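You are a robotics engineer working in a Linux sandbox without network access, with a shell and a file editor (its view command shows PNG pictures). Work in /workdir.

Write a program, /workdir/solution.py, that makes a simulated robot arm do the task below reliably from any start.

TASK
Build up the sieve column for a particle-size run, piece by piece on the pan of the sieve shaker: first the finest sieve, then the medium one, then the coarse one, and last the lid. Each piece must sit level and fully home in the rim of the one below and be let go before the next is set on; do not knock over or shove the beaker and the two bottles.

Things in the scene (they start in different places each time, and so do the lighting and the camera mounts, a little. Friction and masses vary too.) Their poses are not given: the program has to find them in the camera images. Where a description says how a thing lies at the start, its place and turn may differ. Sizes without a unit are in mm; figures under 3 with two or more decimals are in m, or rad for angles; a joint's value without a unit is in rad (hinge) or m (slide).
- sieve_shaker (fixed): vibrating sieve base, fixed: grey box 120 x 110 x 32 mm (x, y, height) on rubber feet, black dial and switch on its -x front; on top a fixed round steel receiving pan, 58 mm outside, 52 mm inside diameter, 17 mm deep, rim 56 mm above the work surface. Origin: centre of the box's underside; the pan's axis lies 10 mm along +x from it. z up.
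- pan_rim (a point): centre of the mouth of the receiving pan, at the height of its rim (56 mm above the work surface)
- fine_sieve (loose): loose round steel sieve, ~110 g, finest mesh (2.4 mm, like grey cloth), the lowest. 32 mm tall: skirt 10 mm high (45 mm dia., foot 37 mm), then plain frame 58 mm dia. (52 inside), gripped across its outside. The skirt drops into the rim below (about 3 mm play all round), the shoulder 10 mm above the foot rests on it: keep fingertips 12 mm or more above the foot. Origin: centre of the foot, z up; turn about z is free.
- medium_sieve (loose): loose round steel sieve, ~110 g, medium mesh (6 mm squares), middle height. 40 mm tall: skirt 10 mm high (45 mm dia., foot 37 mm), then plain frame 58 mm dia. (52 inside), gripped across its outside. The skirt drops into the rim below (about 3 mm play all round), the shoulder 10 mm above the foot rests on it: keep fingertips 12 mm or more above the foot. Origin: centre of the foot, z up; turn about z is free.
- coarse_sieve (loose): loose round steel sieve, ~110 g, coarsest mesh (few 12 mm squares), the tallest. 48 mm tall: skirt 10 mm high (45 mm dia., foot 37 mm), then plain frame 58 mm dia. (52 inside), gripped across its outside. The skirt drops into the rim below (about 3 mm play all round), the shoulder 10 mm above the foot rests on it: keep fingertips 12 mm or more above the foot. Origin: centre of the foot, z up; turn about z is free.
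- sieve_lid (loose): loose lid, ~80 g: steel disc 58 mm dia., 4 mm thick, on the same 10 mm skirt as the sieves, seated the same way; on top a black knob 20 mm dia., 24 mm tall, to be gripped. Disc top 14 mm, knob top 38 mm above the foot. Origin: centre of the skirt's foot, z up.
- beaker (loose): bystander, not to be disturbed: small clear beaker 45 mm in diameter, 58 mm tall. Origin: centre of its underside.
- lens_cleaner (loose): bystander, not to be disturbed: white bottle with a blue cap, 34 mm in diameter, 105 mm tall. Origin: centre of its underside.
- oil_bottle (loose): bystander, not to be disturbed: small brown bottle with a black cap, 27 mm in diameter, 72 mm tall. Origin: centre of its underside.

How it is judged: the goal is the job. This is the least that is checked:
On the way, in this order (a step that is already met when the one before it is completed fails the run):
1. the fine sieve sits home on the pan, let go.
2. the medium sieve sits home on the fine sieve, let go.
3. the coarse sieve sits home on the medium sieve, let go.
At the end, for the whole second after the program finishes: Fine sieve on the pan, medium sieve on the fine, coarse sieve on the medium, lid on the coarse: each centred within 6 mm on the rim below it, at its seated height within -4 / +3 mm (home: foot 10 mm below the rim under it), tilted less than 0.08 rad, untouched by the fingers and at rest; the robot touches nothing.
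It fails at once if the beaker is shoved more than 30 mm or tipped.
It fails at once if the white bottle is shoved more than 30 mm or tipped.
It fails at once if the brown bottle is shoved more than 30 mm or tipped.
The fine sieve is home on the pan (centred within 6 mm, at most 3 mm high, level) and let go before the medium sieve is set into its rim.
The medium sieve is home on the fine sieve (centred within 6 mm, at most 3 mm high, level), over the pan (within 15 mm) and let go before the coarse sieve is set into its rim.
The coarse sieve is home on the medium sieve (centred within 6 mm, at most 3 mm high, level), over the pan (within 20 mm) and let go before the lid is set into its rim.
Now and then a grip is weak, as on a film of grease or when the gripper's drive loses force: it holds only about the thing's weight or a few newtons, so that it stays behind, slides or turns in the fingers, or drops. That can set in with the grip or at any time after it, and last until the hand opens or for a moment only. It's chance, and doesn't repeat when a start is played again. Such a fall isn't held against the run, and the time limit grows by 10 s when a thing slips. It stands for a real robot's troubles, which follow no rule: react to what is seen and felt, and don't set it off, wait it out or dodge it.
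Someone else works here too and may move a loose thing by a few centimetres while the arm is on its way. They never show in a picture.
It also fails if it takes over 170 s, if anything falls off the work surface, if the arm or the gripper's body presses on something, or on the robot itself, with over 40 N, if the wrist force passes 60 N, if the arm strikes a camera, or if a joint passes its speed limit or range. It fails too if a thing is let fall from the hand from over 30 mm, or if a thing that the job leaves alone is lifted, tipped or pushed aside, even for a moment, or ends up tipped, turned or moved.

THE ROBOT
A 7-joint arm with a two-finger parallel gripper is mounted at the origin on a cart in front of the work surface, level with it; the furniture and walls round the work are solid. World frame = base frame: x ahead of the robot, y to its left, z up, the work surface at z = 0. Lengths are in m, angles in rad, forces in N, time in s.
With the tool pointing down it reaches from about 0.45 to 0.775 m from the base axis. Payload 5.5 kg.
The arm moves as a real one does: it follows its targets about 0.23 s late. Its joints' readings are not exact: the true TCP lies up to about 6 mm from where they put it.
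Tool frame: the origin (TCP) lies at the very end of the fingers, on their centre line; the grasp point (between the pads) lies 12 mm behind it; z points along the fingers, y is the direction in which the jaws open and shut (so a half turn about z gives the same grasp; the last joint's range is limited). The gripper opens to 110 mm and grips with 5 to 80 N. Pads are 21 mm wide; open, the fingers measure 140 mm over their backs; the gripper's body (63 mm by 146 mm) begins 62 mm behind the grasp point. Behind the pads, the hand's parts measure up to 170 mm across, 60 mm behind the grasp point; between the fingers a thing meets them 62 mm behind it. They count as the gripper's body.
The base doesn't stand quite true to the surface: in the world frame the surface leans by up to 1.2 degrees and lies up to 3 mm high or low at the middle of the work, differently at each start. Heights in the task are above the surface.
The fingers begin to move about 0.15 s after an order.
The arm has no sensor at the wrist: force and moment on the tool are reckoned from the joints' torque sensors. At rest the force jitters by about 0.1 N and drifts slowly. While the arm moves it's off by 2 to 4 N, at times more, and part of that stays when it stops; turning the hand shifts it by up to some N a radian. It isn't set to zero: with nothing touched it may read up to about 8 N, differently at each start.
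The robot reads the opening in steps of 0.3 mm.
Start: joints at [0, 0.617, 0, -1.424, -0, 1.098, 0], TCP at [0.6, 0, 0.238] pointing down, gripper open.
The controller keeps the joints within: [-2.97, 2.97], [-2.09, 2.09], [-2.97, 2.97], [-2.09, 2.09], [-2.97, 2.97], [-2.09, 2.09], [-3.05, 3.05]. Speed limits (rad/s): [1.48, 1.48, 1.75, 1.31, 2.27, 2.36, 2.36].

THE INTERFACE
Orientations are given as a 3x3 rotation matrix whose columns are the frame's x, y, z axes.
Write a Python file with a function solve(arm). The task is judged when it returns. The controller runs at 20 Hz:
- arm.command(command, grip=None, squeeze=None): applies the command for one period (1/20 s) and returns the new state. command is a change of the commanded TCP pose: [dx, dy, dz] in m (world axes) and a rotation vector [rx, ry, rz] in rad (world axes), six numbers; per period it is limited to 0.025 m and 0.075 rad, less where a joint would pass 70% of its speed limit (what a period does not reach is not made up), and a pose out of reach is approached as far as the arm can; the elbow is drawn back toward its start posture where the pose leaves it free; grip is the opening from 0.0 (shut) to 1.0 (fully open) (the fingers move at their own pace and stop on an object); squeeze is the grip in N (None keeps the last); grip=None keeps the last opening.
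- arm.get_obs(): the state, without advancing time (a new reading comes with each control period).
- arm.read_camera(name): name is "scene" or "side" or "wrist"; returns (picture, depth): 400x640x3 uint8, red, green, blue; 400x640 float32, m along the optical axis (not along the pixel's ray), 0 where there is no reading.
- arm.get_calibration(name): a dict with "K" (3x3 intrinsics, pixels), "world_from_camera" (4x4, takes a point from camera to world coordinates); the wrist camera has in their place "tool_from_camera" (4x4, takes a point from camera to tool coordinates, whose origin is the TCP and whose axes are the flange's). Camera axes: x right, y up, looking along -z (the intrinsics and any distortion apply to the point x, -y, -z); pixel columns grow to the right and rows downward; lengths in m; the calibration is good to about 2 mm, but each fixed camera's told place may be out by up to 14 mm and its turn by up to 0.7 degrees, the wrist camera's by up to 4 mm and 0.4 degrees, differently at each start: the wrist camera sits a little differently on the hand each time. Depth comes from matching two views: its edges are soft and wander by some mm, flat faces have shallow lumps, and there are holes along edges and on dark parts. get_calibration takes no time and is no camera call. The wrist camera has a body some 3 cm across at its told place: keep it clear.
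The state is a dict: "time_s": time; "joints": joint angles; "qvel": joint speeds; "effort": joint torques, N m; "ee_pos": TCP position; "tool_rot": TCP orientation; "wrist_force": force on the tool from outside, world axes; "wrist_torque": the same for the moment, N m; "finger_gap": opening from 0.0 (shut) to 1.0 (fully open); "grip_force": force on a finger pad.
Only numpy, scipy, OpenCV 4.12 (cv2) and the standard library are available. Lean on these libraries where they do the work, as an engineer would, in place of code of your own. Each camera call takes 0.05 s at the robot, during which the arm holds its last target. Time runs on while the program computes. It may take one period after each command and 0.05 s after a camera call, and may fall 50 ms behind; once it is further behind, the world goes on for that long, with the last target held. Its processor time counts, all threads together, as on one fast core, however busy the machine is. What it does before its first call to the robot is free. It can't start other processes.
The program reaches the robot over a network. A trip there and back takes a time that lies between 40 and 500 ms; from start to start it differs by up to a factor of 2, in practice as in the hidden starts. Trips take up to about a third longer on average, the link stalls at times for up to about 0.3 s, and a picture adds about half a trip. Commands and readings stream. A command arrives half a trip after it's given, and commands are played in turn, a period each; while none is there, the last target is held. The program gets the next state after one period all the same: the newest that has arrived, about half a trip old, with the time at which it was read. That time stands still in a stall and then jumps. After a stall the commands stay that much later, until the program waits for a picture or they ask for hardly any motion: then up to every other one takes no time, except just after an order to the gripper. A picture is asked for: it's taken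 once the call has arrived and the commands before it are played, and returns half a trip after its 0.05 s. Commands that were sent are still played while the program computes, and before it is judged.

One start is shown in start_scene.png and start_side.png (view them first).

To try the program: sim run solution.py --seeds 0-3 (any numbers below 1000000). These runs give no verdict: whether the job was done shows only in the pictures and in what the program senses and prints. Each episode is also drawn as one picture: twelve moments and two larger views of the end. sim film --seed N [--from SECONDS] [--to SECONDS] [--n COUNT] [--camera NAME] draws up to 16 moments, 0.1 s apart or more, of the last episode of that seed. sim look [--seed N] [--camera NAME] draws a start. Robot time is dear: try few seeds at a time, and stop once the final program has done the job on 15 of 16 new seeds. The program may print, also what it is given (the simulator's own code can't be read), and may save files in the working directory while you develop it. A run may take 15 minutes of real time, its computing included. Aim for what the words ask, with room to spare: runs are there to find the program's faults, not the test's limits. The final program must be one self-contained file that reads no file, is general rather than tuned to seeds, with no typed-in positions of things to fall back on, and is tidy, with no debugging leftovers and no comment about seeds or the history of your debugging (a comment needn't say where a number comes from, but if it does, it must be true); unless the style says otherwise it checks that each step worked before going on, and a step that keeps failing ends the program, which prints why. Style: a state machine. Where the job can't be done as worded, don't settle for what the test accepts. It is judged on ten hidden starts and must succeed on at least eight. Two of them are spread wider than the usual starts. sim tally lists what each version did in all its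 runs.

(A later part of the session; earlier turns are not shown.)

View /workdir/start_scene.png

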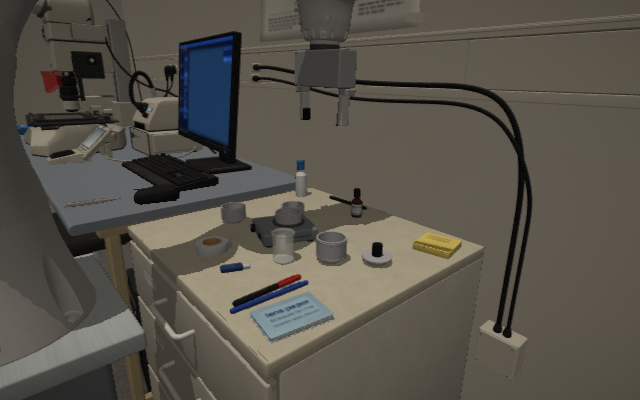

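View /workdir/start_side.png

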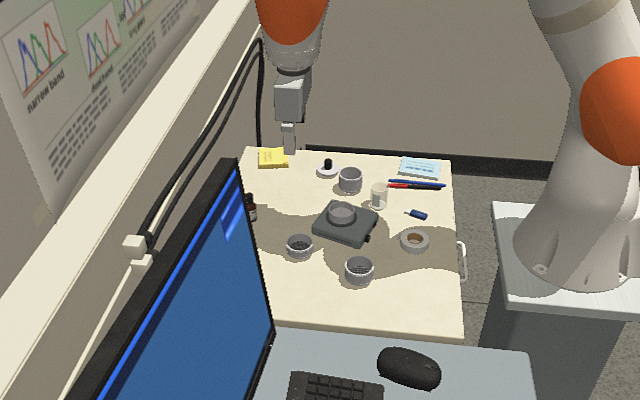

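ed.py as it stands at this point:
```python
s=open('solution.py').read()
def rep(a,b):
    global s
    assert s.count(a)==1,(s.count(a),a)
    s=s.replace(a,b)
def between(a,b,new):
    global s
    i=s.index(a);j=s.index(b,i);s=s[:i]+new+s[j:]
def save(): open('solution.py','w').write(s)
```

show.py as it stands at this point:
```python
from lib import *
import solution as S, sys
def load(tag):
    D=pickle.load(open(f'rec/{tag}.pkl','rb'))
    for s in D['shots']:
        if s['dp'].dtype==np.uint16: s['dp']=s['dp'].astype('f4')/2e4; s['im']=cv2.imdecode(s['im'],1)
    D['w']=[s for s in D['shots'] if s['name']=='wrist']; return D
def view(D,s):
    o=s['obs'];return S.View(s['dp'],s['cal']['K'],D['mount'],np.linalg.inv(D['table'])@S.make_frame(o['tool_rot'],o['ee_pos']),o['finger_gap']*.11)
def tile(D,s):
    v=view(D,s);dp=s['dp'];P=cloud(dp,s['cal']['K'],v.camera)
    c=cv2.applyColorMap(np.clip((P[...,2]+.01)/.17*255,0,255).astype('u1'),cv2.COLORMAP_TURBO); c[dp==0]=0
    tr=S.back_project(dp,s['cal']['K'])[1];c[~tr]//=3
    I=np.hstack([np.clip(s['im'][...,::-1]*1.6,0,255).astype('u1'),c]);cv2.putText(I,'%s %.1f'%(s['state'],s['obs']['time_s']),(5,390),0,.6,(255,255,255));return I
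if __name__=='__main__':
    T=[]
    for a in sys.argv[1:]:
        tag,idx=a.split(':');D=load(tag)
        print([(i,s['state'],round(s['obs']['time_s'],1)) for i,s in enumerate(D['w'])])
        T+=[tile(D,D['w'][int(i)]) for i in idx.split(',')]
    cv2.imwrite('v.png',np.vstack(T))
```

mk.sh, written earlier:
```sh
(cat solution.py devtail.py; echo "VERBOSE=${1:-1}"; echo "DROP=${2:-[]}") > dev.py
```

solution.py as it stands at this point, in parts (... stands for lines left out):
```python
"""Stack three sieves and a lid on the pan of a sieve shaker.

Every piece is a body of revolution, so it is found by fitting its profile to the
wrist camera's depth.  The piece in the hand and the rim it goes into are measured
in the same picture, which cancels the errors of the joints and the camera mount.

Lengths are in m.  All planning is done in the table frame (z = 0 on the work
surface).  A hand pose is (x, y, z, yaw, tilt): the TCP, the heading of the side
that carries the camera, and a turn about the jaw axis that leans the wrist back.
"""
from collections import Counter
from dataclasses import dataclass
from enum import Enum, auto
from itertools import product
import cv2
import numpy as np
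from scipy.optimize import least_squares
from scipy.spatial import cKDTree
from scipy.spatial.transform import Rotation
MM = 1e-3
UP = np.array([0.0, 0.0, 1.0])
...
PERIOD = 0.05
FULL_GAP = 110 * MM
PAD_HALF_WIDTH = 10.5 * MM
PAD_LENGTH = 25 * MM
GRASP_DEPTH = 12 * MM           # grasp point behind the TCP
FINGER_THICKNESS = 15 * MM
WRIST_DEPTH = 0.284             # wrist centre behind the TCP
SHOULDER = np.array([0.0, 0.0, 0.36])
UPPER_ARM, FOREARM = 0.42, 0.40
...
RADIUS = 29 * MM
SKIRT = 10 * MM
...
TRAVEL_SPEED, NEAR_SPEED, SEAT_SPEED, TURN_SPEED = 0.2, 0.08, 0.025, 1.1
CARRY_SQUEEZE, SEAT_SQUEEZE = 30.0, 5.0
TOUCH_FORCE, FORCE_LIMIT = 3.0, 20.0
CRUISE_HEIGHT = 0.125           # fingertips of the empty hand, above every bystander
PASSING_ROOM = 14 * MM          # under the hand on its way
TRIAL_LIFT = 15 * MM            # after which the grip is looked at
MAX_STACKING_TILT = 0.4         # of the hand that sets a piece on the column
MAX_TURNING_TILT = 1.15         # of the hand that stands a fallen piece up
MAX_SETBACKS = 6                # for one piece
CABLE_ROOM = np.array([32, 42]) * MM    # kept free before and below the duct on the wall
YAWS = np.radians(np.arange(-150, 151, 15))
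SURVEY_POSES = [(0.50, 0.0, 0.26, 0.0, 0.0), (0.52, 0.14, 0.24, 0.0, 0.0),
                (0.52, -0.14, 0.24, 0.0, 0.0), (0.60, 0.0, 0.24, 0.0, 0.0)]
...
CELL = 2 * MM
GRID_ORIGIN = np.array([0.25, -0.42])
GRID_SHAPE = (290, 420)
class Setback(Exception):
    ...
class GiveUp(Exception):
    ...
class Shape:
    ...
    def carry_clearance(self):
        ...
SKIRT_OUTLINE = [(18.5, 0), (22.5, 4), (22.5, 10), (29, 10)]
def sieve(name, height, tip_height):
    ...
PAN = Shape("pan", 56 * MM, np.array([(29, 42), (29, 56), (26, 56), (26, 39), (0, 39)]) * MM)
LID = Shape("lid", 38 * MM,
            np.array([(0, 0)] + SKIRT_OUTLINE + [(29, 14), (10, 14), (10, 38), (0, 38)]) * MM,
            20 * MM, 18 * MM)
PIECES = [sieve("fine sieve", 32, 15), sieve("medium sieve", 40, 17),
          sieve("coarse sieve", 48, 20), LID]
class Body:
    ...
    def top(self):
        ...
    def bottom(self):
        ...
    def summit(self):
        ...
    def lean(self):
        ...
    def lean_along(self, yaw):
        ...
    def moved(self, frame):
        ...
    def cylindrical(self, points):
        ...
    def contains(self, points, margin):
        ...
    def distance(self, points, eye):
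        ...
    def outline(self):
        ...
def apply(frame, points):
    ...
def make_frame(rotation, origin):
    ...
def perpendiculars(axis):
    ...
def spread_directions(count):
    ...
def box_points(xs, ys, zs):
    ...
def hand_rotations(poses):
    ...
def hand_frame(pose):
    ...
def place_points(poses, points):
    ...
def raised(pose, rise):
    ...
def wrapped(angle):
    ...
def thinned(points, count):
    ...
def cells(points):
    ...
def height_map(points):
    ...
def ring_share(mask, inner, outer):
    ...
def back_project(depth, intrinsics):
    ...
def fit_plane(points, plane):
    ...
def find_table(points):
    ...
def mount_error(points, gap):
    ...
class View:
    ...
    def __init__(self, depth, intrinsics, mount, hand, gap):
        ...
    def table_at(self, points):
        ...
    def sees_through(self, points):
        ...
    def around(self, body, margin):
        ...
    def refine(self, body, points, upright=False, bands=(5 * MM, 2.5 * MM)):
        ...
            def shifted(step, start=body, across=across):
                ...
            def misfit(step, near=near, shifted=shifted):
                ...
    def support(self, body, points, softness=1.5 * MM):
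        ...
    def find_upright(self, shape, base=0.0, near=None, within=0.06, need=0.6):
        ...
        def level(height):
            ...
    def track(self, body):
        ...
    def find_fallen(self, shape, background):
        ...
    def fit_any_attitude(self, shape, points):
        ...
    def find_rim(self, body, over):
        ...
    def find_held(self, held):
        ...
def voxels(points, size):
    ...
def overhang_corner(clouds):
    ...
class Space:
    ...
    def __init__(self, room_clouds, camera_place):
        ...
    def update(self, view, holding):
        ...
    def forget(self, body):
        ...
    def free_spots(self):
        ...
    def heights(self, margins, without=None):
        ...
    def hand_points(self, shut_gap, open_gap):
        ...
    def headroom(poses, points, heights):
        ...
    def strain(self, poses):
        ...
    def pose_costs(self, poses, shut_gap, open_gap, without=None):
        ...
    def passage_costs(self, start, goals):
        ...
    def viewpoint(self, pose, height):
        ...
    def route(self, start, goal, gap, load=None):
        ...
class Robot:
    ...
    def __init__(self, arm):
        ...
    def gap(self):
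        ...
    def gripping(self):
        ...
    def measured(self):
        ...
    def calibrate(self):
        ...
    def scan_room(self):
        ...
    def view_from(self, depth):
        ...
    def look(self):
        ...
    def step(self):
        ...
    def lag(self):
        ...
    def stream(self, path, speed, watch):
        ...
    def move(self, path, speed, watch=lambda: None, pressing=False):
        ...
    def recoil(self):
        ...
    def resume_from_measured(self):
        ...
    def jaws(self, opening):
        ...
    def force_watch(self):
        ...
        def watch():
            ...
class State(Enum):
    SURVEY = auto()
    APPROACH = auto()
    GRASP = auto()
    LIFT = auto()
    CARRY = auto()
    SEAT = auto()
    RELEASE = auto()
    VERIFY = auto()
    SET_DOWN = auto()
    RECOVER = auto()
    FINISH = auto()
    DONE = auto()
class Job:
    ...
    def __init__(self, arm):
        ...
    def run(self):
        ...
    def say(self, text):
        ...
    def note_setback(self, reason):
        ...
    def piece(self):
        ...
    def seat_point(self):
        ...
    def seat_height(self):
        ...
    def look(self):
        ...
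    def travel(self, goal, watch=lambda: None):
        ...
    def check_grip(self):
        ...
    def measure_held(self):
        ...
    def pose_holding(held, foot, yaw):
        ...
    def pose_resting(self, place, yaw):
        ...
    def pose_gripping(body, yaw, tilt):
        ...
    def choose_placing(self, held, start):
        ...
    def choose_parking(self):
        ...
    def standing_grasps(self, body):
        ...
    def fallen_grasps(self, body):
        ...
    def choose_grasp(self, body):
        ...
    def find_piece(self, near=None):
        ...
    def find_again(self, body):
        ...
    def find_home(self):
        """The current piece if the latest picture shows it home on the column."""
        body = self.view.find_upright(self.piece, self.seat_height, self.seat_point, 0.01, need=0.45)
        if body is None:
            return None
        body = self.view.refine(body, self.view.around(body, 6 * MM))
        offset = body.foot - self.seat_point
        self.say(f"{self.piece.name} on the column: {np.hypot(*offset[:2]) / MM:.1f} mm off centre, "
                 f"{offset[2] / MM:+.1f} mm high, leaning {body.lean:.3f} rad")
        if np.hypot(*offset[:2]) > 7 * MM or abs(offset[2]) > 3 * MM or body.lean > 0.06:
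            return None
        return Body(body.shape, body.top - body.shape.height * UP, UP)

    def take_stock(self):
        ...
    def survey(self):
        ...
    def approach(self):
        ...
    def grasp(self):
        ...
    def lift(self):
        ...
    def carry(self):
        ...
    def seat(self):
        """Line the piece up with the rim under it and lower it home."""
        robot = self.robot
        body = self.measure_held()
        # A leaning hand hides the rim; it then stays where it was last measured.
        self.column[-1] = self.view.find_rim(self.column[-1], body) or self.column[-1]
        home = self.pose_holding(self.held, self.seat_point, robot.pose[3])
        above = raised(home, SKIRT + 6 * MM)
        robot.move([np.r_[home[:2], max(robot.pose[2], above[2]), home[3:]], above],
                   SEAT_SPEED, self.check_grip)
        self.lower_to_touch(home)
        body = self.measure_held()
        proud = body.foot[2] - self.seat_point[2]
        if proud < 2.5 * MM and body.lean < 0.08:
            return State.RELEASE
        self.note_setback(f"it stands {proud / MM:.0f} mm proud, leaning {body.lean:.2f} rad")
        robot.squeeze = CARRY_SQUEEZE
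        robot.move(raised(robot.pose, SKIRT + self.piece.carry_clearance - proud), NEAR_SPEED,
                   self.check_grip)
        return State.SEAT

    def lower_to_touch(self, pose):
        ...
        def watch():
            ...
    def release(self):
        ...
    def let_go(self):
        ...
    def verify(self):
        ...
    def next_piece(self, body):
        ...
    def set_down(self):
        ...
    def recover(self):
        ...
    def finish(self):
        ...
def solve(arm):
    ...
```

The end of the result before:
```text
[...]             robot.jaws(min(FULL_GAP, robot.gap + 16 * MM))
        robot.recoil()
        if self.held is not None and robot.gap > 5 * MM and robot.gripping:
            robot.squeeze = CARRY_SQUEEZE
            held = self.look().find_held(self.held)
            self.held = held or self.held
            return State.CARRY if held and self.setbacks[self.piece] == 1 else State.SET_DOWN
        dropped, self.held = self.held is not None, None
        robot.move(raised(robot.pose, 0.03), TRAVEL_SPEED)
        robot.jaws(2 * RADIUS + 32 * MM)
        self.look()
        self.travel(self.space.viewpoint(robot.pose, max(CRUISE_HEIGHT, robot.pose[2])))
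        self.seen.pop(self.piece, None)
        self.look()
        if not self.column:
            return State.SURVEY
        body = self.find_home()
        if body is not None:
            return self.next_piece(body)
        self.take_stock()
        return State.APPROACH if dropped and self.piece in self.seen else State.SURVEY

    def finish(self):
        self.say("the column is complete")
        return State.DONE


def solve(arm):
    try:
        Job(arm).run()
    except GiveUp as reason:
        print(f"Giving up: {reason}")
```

```bash
cd /workdir; python3 - <<'E'
from ed import *
rep('''        above = raised(home, SKIRT + 6 * MM)
''','''        if abs(home[4] - robot.pose[4]) > 0.15:
            self.note_setback("it has turned in the fingers")
            return State.CARRY
        above = raised(home, SKIRT + 6 * MM)
''')
rep("> 7 * MM or abs(offset[2])","> 6 * MM or abs(offset[2])")
rep('''The piece in the hand and the rim it goes into are measured
in the same picture, which cancels the errors of the joints and the camera mount.''','''The piece in the hand and the rim it goes into are measured
from close by with that one camera, so the errors of the joints and its mount cancel.''')
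save()
E
cat > t8.py <<'E'
from show import *
import glob,collections
R=collections.defaultdict(list);by={p.name:p for p in S.PIECES}
def score(v,sh,**k):
    lo,hi=0,1.0
    ref=S.View.refine;S.View.refine=lambda s,b,*a,**k:b
    for _ in range(5):
        m=(lo+hi)/2
        if v.find_upright(sh,need=m,**k): lo=m
        else: hi=m
    S.View.refine=ref;return lo
for tag in ['91572','98793','82501','68465','95522','35568','24198','02102','00167','39169','77523']:
    D=load(tag)
    for s in D['w']:
        v=view(D,s);p=by.get(s['piece'])
        if s['held']:
            h=v.find_held(S.Body(p,*s['held'][1:]))
            R['held',p.name].append(0 if h is None else int(v.support(h.moved(v.hand),v.around(h.moved(v.hand),.02))))
        elif s['state']=='APPROACH': R['app',p.name].append(score(v,p))
        elif s['state']=='VERIFY': R['ver',p.name].append(score(v,p,base=[.046,.068,.098,.136][S.PIECES.index(p)]))
for k in sorted(R): print(k,np.round(sorted(R[k])[:5],2))
E
python3 t8.py; sim run solution.py --seeds 18; sim run solution.py --seeds 100-107 | grep -v drawn
```

```text
('app', 'coarse sieve') [0.94 0.97 0.97 0.97 0.97]
('app', 'fine sieve') [0.97 0.97 0.97 0.97 0.97]
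('app', 'lid') [0.91 0.91 0.91 0.91 0.91]
('app', 'medium sieve') [0.94 0.97 0.97 0.97 0.97]
('held', 'coarse sieve') [3904 4187 4354 4636 4638]
('held', 'fine sieve') [3500 3522 3589 3774 3817]
('held', 'lid') [2907 2953 3028 3051 3066]
('held', 'medium sieve') [3561 3695 3882 4067 4152]
('ver', 'coarse sieve') [0.97 0.97 0.97 0.97 0.97]
('ver', 'fine sieve') [0.97 0.97 0.97 0.97 0.97]
('ver', 'lid') [0.91 0.91 0.91 0.91 0.91]
('ver', 'medium sieve') [0.97 0.97 0.97 0.97 0.97]
seed 18: ran (75.68 s, 6.4 s of it while the program computed)
  peaks (forces smoothed over 0.04 s; joint_speed as a share of its limit): {'wrist_N': 10.23, 'joint_speed': 0.52}; upsets: ['fine_sieve was moved 35 mm at 4.3 s']
  printed:
    [ 19.7 s] fine sieve on the column: 0.4 mm off centre, +0.3 mm high, leaning 0.001 rad
    [ 38.1 s] medium sieve on the column: 0.4 mm off centre, +0.0 mm high, leaning 0.003 rad
    [ 57.2 s] coarse sieve on the column: 0.6 mm off centre, -0.4 mm high, leaning 0.010 rad
    [ 74.1 s] lid on the column: 1.2 mm off centre, +0.4 mm high, leaning 0.004 rad
    [ 74.1 s] the column is complete
seed 18 drawn, picture: /workdir/pics/film_46_18.png
1 run
seed 100: ran (75.97 s, 6.5 s of it while the program computed)
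  peaks (forces smoothed over 0.04 s; joint_speed as a share of its limit): {'wrist_N': 12.01, 'joint_speed': 0.47}
  printed:
    [ 21.2 s] fine sieve on the column: 0.4 mm off centre, -0.1 mm high, leaning 0.002 rad
    [ 37.8 s] medium sieve on the column: 0.7 mm off centre, -0.0 mm high, leaning 0.012 rad
    [ 57.0 s] coarse sieve on the column: 0.8 mm off centre, +0.0 mm high, leaning 0.004 rad
    [ 74.4 s] lid on the column: 0.2 mm off centre, +0.1 mm high, leaning 0.005 rad
    [ 74.4 s] the column is complete
seed 101: ran (83.44 s, 6.13 s of it while the program computed)
  peaks (forces smoothed over 0.04 s; joint_speed as a share of its limit): {'wrist_N': 11.51, 'joint_speed': 0.51}
  printed:
    [ 22.6 s] fine sieve on the column: 0.3 mm off centre, +0.1 mm high, leaning 0.001 rad
    [ 44.1 s] medium sieve on the column: 0.4 mm off centre, -0.0 mm high, leaning 0.005 rad
    [ 62.5 s] coarse sieve on the column: 0.5 mm off centre, -0.1 mm high, leaning 0.011 rad
    [ 81.9 s] lid on the column: 0.5 mm off centre, +0.1 mm high, leaning 0.003 rad
    [ 81.9 s] the column is complete
seed 102: ran (89.13 s, 7.42 s of it while the program computed)
  peaks (forces smoothed over 0.04 s; joint_speed as a share of its limit): {'wrist_N': 10.67, 'joint_speed': 0.43}; upsets: ['fine_sieve was moved 26 mm at 1.7 s']
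  printed:
    [ 19.7 s] fine sieve on the column: 0.2 mm off centre, +0.2 mm high, leaning 0.006 rad
    [ 36.7 s] medium sieve on the column: 0.4 mm off centre, -0.1 mm high, leaning 0.005 rad
    [ 57.2 s] coarse sieve on the column: 0.7 mm off centre, -0.0 mm high, leaning 0.007 rad
    [ 66.1 s] lid: it slid 15 mm in the fingers
    [ 87.6 s] lid on the column: 0.4 mm off centre, +0.1 mm high, leaning 0.004 rad
    [ 87.6 s] the column is complete
seed 103: ran (70.1 s, 6.08 s of it while the program computed)
  peaks (forces smoothed over 0.04 s; joint_speed as a share of its limit): {'wrist_N': 11.0, 'joint_speed': 0.37}; upsets: ['fine_sieve was moved 18 mm at 4.2 s']
  printed:
    [ 20.3 s] fine sieve on the column: 0.5 mm off centre, +0.2 mm high, leaning 0.002 rad
    [ 35.5 s] medium sieve on the column: 0.5 mm off centre, +0.1 mm high, leaning 0.006 rad
    [ 52.0 s] coarse sieve on the column: 0.6 mm off centre, +0.1 mm high, leaning 0.004 rad
    [ 68.6 s] lid on the column: 0.4 mm off centre, +0.2 mm high, leaning 0.002 rad
    [ 68.6 s] the column is complete
seed 104: ran (96.78 s, 7.77 s of it while the program computed)
  peaks (forces smoothed over 0.04 s; joint_speed as a share of its limit): {'wrist_N': 10.52, 'joint_speed': 0.53}
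  printed:
    [ 12.2 s] fine sieve: it slid 15 mm in the fingers
    [ 13.0 s] fine sieve: SET_DOWN: it is not between the fingers
    [ 35.2 s] fine sieve on the column: 0.6 mm off centre, -1.3 mm high, leaning 0.006 rad
    [ 54.5 s] medium sieve on the column: 0.2 mm off centre, -0.0 mm high, leaning 0.006 rad
    [ 75.9 s] coarse sieve on the column: 1.0 mm off centre, -0.0 mm high, leaning 0.004 rad
    [ 95.2 s] lid on the column: 0.8 mm off centre, -0.1 mm high, leaning 0.001 rad
    [ 95.2 s] the column is complete
seed 105: ran (85.73 s, 6.84 s of it while the program computed)
  peaks (forces smoothed over 0.04 s; joint_speed as a share of its limit): {'wrist_N': 13.16, 'joint_speed': 0.4}; upsets: ['fine_sieve was moved 29 mm at 4.7 s']
  printed:
    [ 20.6 s] fine sieve on the column: 0.7 mm off centre, +0.2 mm high, leaning 0.005 rad
    [ 37.4 s] medium sieve on the column: 0.7 mm off centre, +0.0 mm high, leaning 0.005 rad
    [ 54.7 s] coarse sieve on the column: 0.5 mm off centre, +0.1 mm high, leaning 0.002 rad
    [ 62.8 s] lid: it slid 15 mm in the fingers
    [ 84.2 s] lid on the column: 0.1 mm off centre, +0.0 mm high, leaning 0.001 rad
    [ 84.2 s] the column is complete
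seed 106: ran (82.47 s, 6.37 s of it while the program computed)
  peaks (forces smoothed over 0.04 s; joint_speed as a share of its limit): {'wrist_N': 11.88, 'joint_speed': 0.4}
  printed:
    [ 20.4 s] fine sieve on the column: 0.3 mm off centre, +0.2 mm high, leaning 0.004 rad
    [ 42.7 s] medium sieve on the column: 0.3 mm off centre, -0.0 mm high, leaning 0.005 rad
    [ 61.0 s] coarse sieve on the column: 0.5 mm off centre, -0.1 mm high, leaning 0.008 rad
    [ 80.9 s] lid on the column: 0.7 mm off centre, +0.0 mm high, leaning 0.001 rad
    [ 80.9 s] the column is complete
seed 107: ran (76.56 s, 5.84 s of it while the program computed)
  peaks (forces smoothed over 0.04 s; joint_speed as a share of its limit): {'wrist_N': 11.54, 'joint_speed': 0.44}
  printed:
    [ 21.5 s] fine sieve on the column: 0.4 mm off centre, -0.0 mm high, leaning 0.004 rad
    [ 39.1 s] medium sieve on the column: 0.9 mm off centre, -0.1 mm high, leaning 0.008 rad
    [ 56.8 s] coarse sieve on the column: 1.1 mm off centre, -0.1 mm high, leaning 0.010 rad
    [ 75.0 s] lid on the column: 0.5 mm off centre, +0.2 mm high, leaning 0.004 rad
    [ 75.0 s] the column is complete
8 run
```

```bash
cd /workdir; sim run solution.py --seeds 108-115 | grep -v drawn; sim tally | tail -5; python3 - <<'E'
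import cv2,glob,numpy as np
T=[]
for s in range(100,116):
    f=sorted(glob.glob(f'pics/film_*_{s}.png'))[-1];I=cv2.imread(f)[760:1090,700:1100].copy();cv2.putText(I,str(s),(5,25),0,.8,(0,255,255),2);T.append(I)
cv2.imwrite('v.png',np.vstack([np.hstack(T[i:i+4]) for i in range(0,16,4)]))
E
```

View /workdir/v.png

```text
seed 108: ran (73.0 s, 5.82 s of it while the program computed)
  peaks (forces smoothed over 0.04 s; joint_speed as a share of its limit): {'wrist_N': 10.72, 'joint_speed': 0.34}; upsets: ['fine_sieve was moved 27 mm at 1.6 s']
  printed:
    [ 18.4 s] fine sieve on the column: 0.2 mm off centre, +0.2 mm high, leaning 0.005 rad
    [ 36.0 s] medium sieve on the column: 0.4 mm off centre, -0.0 mm high, leaning 0.008 rad
    [ 54.7 s] coarse sieve on the column: 0.6 mm off centre, +0.2 mm high, leaning 0.011 rad
    [ 71.5 s] lid on the column: 0.8 mm off centre, +0.1 mm high, leaning 0.008 rad
    [ 71.5 s] the column is complete
seed 109: ran (103.91 s, 9.57 s of it while the program computed)
  peaks (forces smoothed over 0.04 s; joint_speed as a share of its limit): {'wrist_N': 10.58, 'joint_speed': 0.52}
  printed:
    [ 20.8 s] fine sieve on the column: 0.9 mm off centre, -0.8 mm high, leaning 0.007 rad
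    [ 38.8 s] medium sieve on the column: 1.1 mm off centre, -0.3 mm high, leaning 0.012 rad
    [ 59.6 s] coarse sieve on the column: 1.2 mm off centre, -0.1 mm high, leaning 0.007 rad
    [ 67.9 s] lid: it needs another grip to go on the column
    [ 80.3 s] lid: it needs another grip to go on the column
    [102.3 s] lid on the column: 1.0 mm off centre, +0.5 mm high, leaning 0.006 rad
    [102.3 s] the column is complete
seed 110: ran (80.93 s, 6.53 s of it while the program computed)
  peaks (forces smoothed over 0.04 s; joint_speed as a share of its limit): {'wrist_N': 10.62, 'joint_speed': 0.43}
  printed:
    [ 22.7 s] fine sieve on the column: 0.9 mm off centre, -0.5 mm high, leaning 0.007 rad
    [ 41.1 s] medium sieve on the column: 1.1 mm off centre, -0.2 mm high, leaning 0.007 rad
    [ 59.7 s] coarse sieve on the column: 0.7 mm off centre, -0.3 mm high, leaning 0.005 rad
    [ 79.3 s] lid on the column: 0.4 mm off centre, -0.4 mm high, leaning 0.004 rad
    [ 79.3 s] the column is complete
seed 111: ran (84.37 s, 7.18 s of it while the program computed)
  peaks (forces smoothed over 0.04 s; joint_speed as a share of its limit): {'wrist_N': 11.25, 'joint_speed': 0.45}
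  printed:
    [ 19.8 s] fine sieve on the column: 0.6 mm off centre, +0.2 mm high, leaning 0.005 rad
    [ 35.4 s] medium sieve on the column: 0.6 mm off centre, -0.0 mm high, leaning 0.005 rad
    [ 51.6 s] coarse sieve on the column: 0.6 mm off centre, +0.0 mm high, leaning 0.004 rad
    [ 60.1 s] lid: the grip is weak
    [ 82.8 s] lid on the column: 0.1 mm off centre, -0.3 mm high, leaning 0.002 rad
    [ 82.8 s] the column is complete
seed 112: ran (85.07 s, 6.26 s of it while the program computed)
  peaks (forces smoothed over 0.04 s; joint_speed as a share of its limit): {'wrist_N': 10.49, 'joint_speed': 0.4}
  printed:
    [ 20.3 s] fine sieve on the column: 0.2 mm off centre, +0.0 mm high, leaning 0.007 rad
    [ 36.6 s] medium sieve on the column: 0.6 mm off centre, +0.0 mm high, leaning 0.001 rad
    [ 53.7 s] coarse sieve on the column: 0.5 mm off centre, -0.2 mm high, leaning 0.005 rad
    [ 62.0 s] lid: it slid 15 mm in the fingers
    [ 83.5 s] lid on the column: 0.2 mm off centre, +0.1 mm high, leaning 0.003 rad
    [ 83.5 s] the column is complete
seed 113: ran (71.07 s, 5.54 s of it while the program computed)
  peaks (forces smoothed over 0.04 s; joint_speed as a share of its limit): {'wrist_N': 10.56, 'joint_speed': 0.54}
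  printed:
    [ 19.7 s] fine sieve on the column: 0.3 mm off centre, +0.1 mm high, leaning 0.004 rad
    [ 36.1 s] medium sieve on the column: 0.4 mm off centre, +0.0 mm high, leaning 0.005 rad
    [ 53.1 s] coarse sieve on the column: 1.1 mm off centre, +0.0 mm high, leaning 0.002 rad
    [ 69.5 s] lid on the column: 0.3 mm off centre, -0.0 mm high, leaning 0.004 rad
    [ 69.5 s] the column is complete
seed 114: ran (69.38 s, 6.21 s of it while the program computed)
  peaks (forces smoothed over 0.04 s; joint_speed as a share of its limit): {'wrist_N': 11.8, 'joint_speed': 0.55}
  printed:
    [ 19.6 s] fine sieve on the column: 0.3 mm off centre, -0.7 mm high, leaning 0.003 rad
    [ 35.7 s] medium sieve on the column: 0.5 mm off centre, -0.4 mm high, leaning 0.005 rad
    [ 51.6 s] coarse sieve on the column: 0.7 mm off centre, +0.2 mm high, leaning 0.006 rad
    [ 67.8 s] lid on the column: 1.3 mm off centre, +0.4 mm high, leaning 0.001 rad
    [ 67.8 s] the column is complete
seed 115: ran (78.48 s, 5.78 s of it while the program computed)
  peaks (forces smoothed over 0.04 s; joint_speed as a share of its limit): {'wrist_N': 11.59, 'joint_speed': 0.38}
  printed:
    [ 20.4 s] fine sieve on the column: 0.4 mm off centre, +0.1 mm high, leaning 0.011 rad
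    [ 40.4 s] medium sieve on the column: 0.7 mm off centre, -0.2 mm high, leaning 0.015 rad
    [ 58.9 s] coarse sieve on the column: 0.8 mm off centre, -0.3 mm high, leaning 0.022 rad
    [ 76.9 s] lid on the column: 0.5 mm off centre, -0.1 mm high, leaning 0.010 rad
    [ 76.9 s] the column is complete
8 run
version 8, dev.py: 5 runs, on seeds 7-11; peak wrist force 12 N, highest fall 82 mm, largest shift of a thing to be left alone 7 mm
version 9, dev.py: 4 runs, on seeds 13-16; peak wrist force 60 N, highest fall 19 mm, largest shift of a thing to be left alone 0 mm
version 10, dev.py: 4 runs, on seeds 16-19; peak wrist force 42 N, highest fall 30 mm, largest shift of a thing to be left alone 0 mm
version 11, probe.py: 1 runs, on seeds 18; peak wrist force 1 N, highest fall 0 mm, largest shift of a thing to be left alone 0 mm
version 12, solution.py as it stands: 17 runs, on seeds 18,100-115; peak wrist force 13 N, highest fall 0 mm, largest shift of a thing to be left alone 0 mm
```

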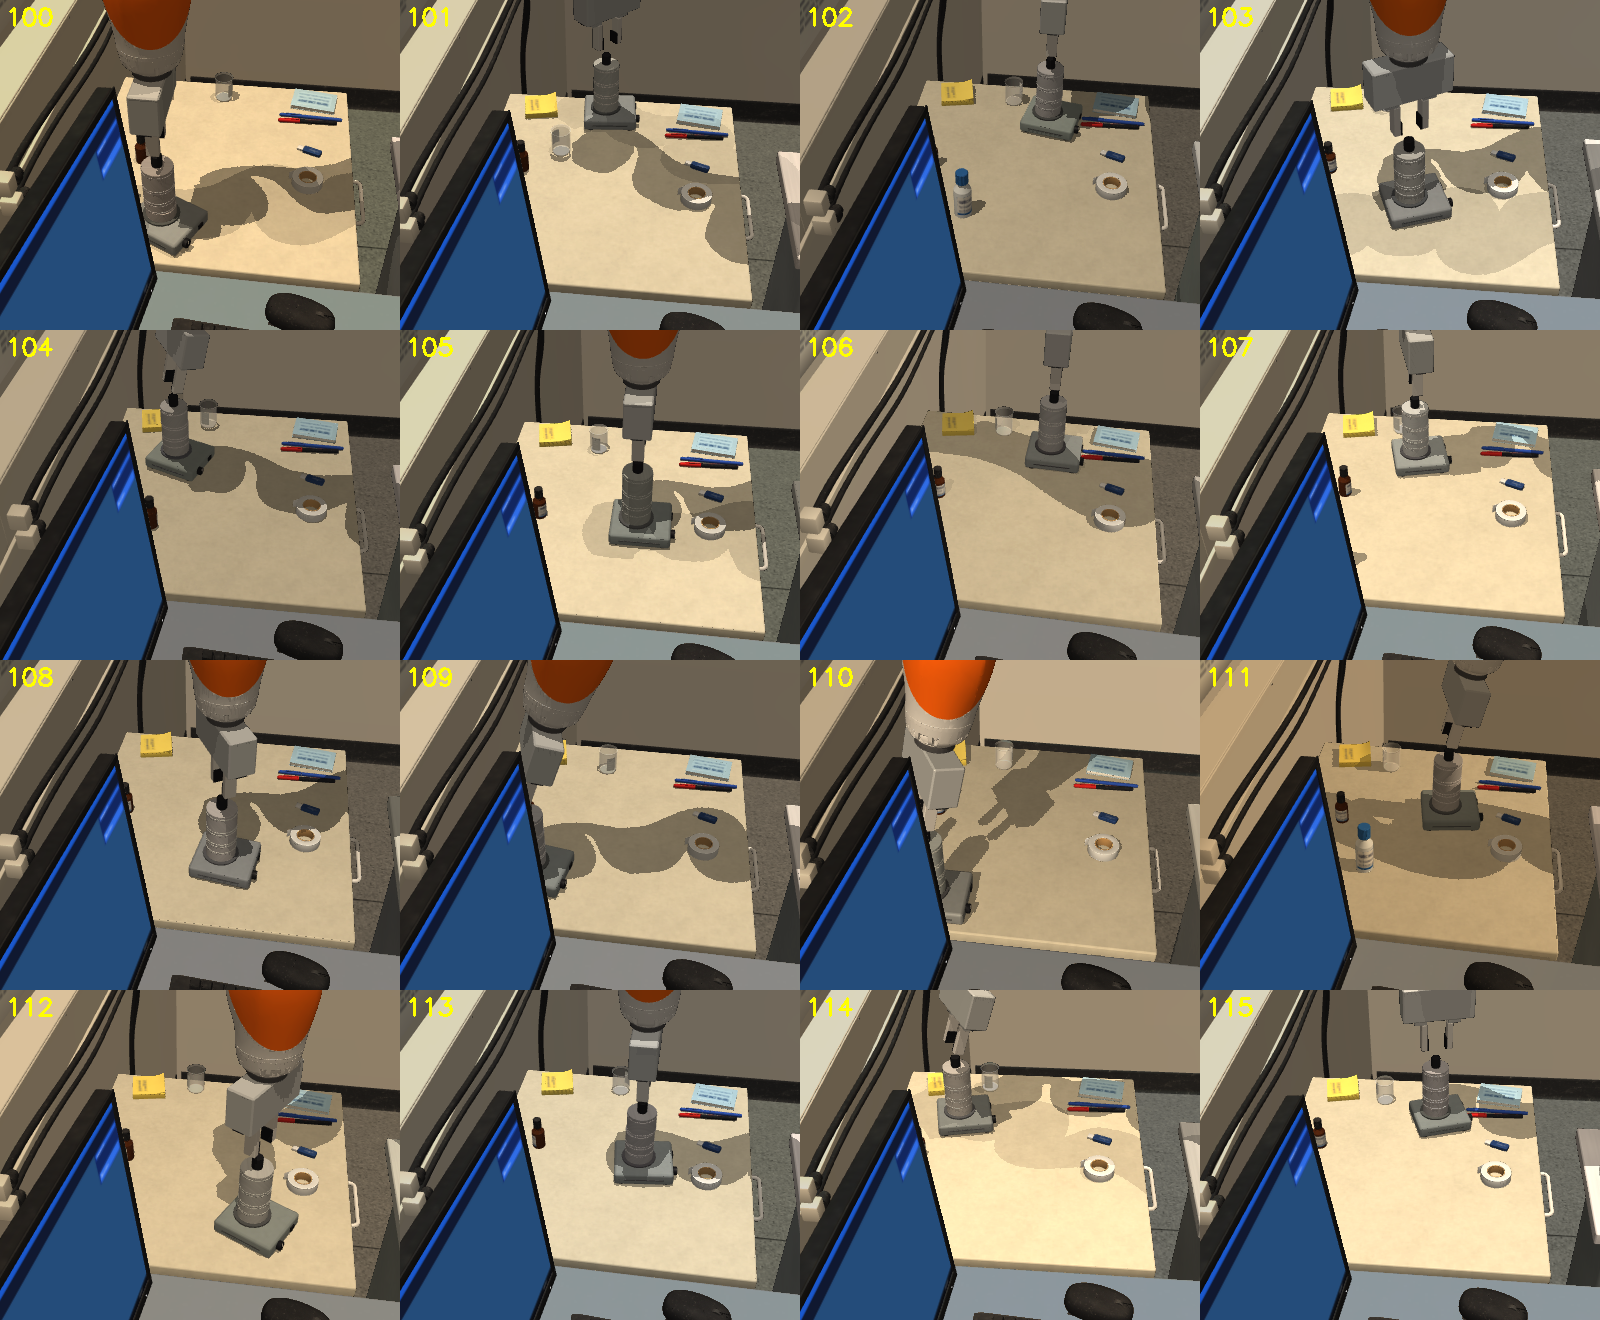

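```bash
cd /workdir; python3 - <<'E'
import cv2,glob,numpy as np
T=[]
for s in (109,110):
    I=cv2.imread(sorted(glob.glob(f'pics/film_*_{s}.png'))[-1]);T.append(np.hstack([I[675:1125,:600],cv2.resize(I[450:675,900:],None,fx=2,fy=2)]))
cv2.imwrite('pics/ends.png',np.vstack(T))
E
rm -rf rec __pycache__ *.pkl v.png v2.png t?.py tl.py cl.py rp.py mock.py show.py lib.py ed.py probe.py dev.py devtail.py mk.sh; ls; sim tally | tail -1
```

View /workdir/pics/ends.png

```text
pics
solution.py
start_scene.png
start_side.png
version 12, solution.py as it stands: 17 runs, on seeds 18,100-115; peak wrist force 13 N, highest fall 0 mm, largest shift of a thing to be left alone 0 mm
```

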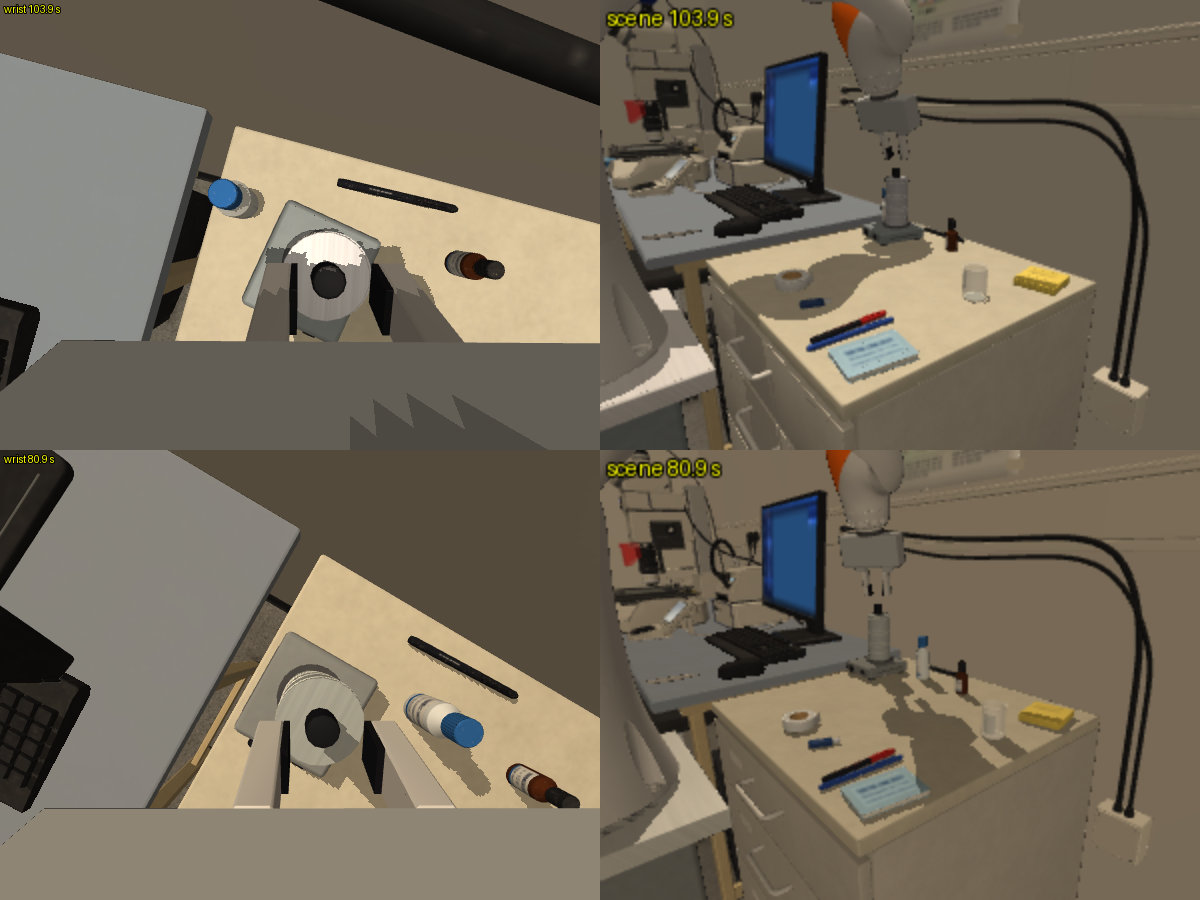

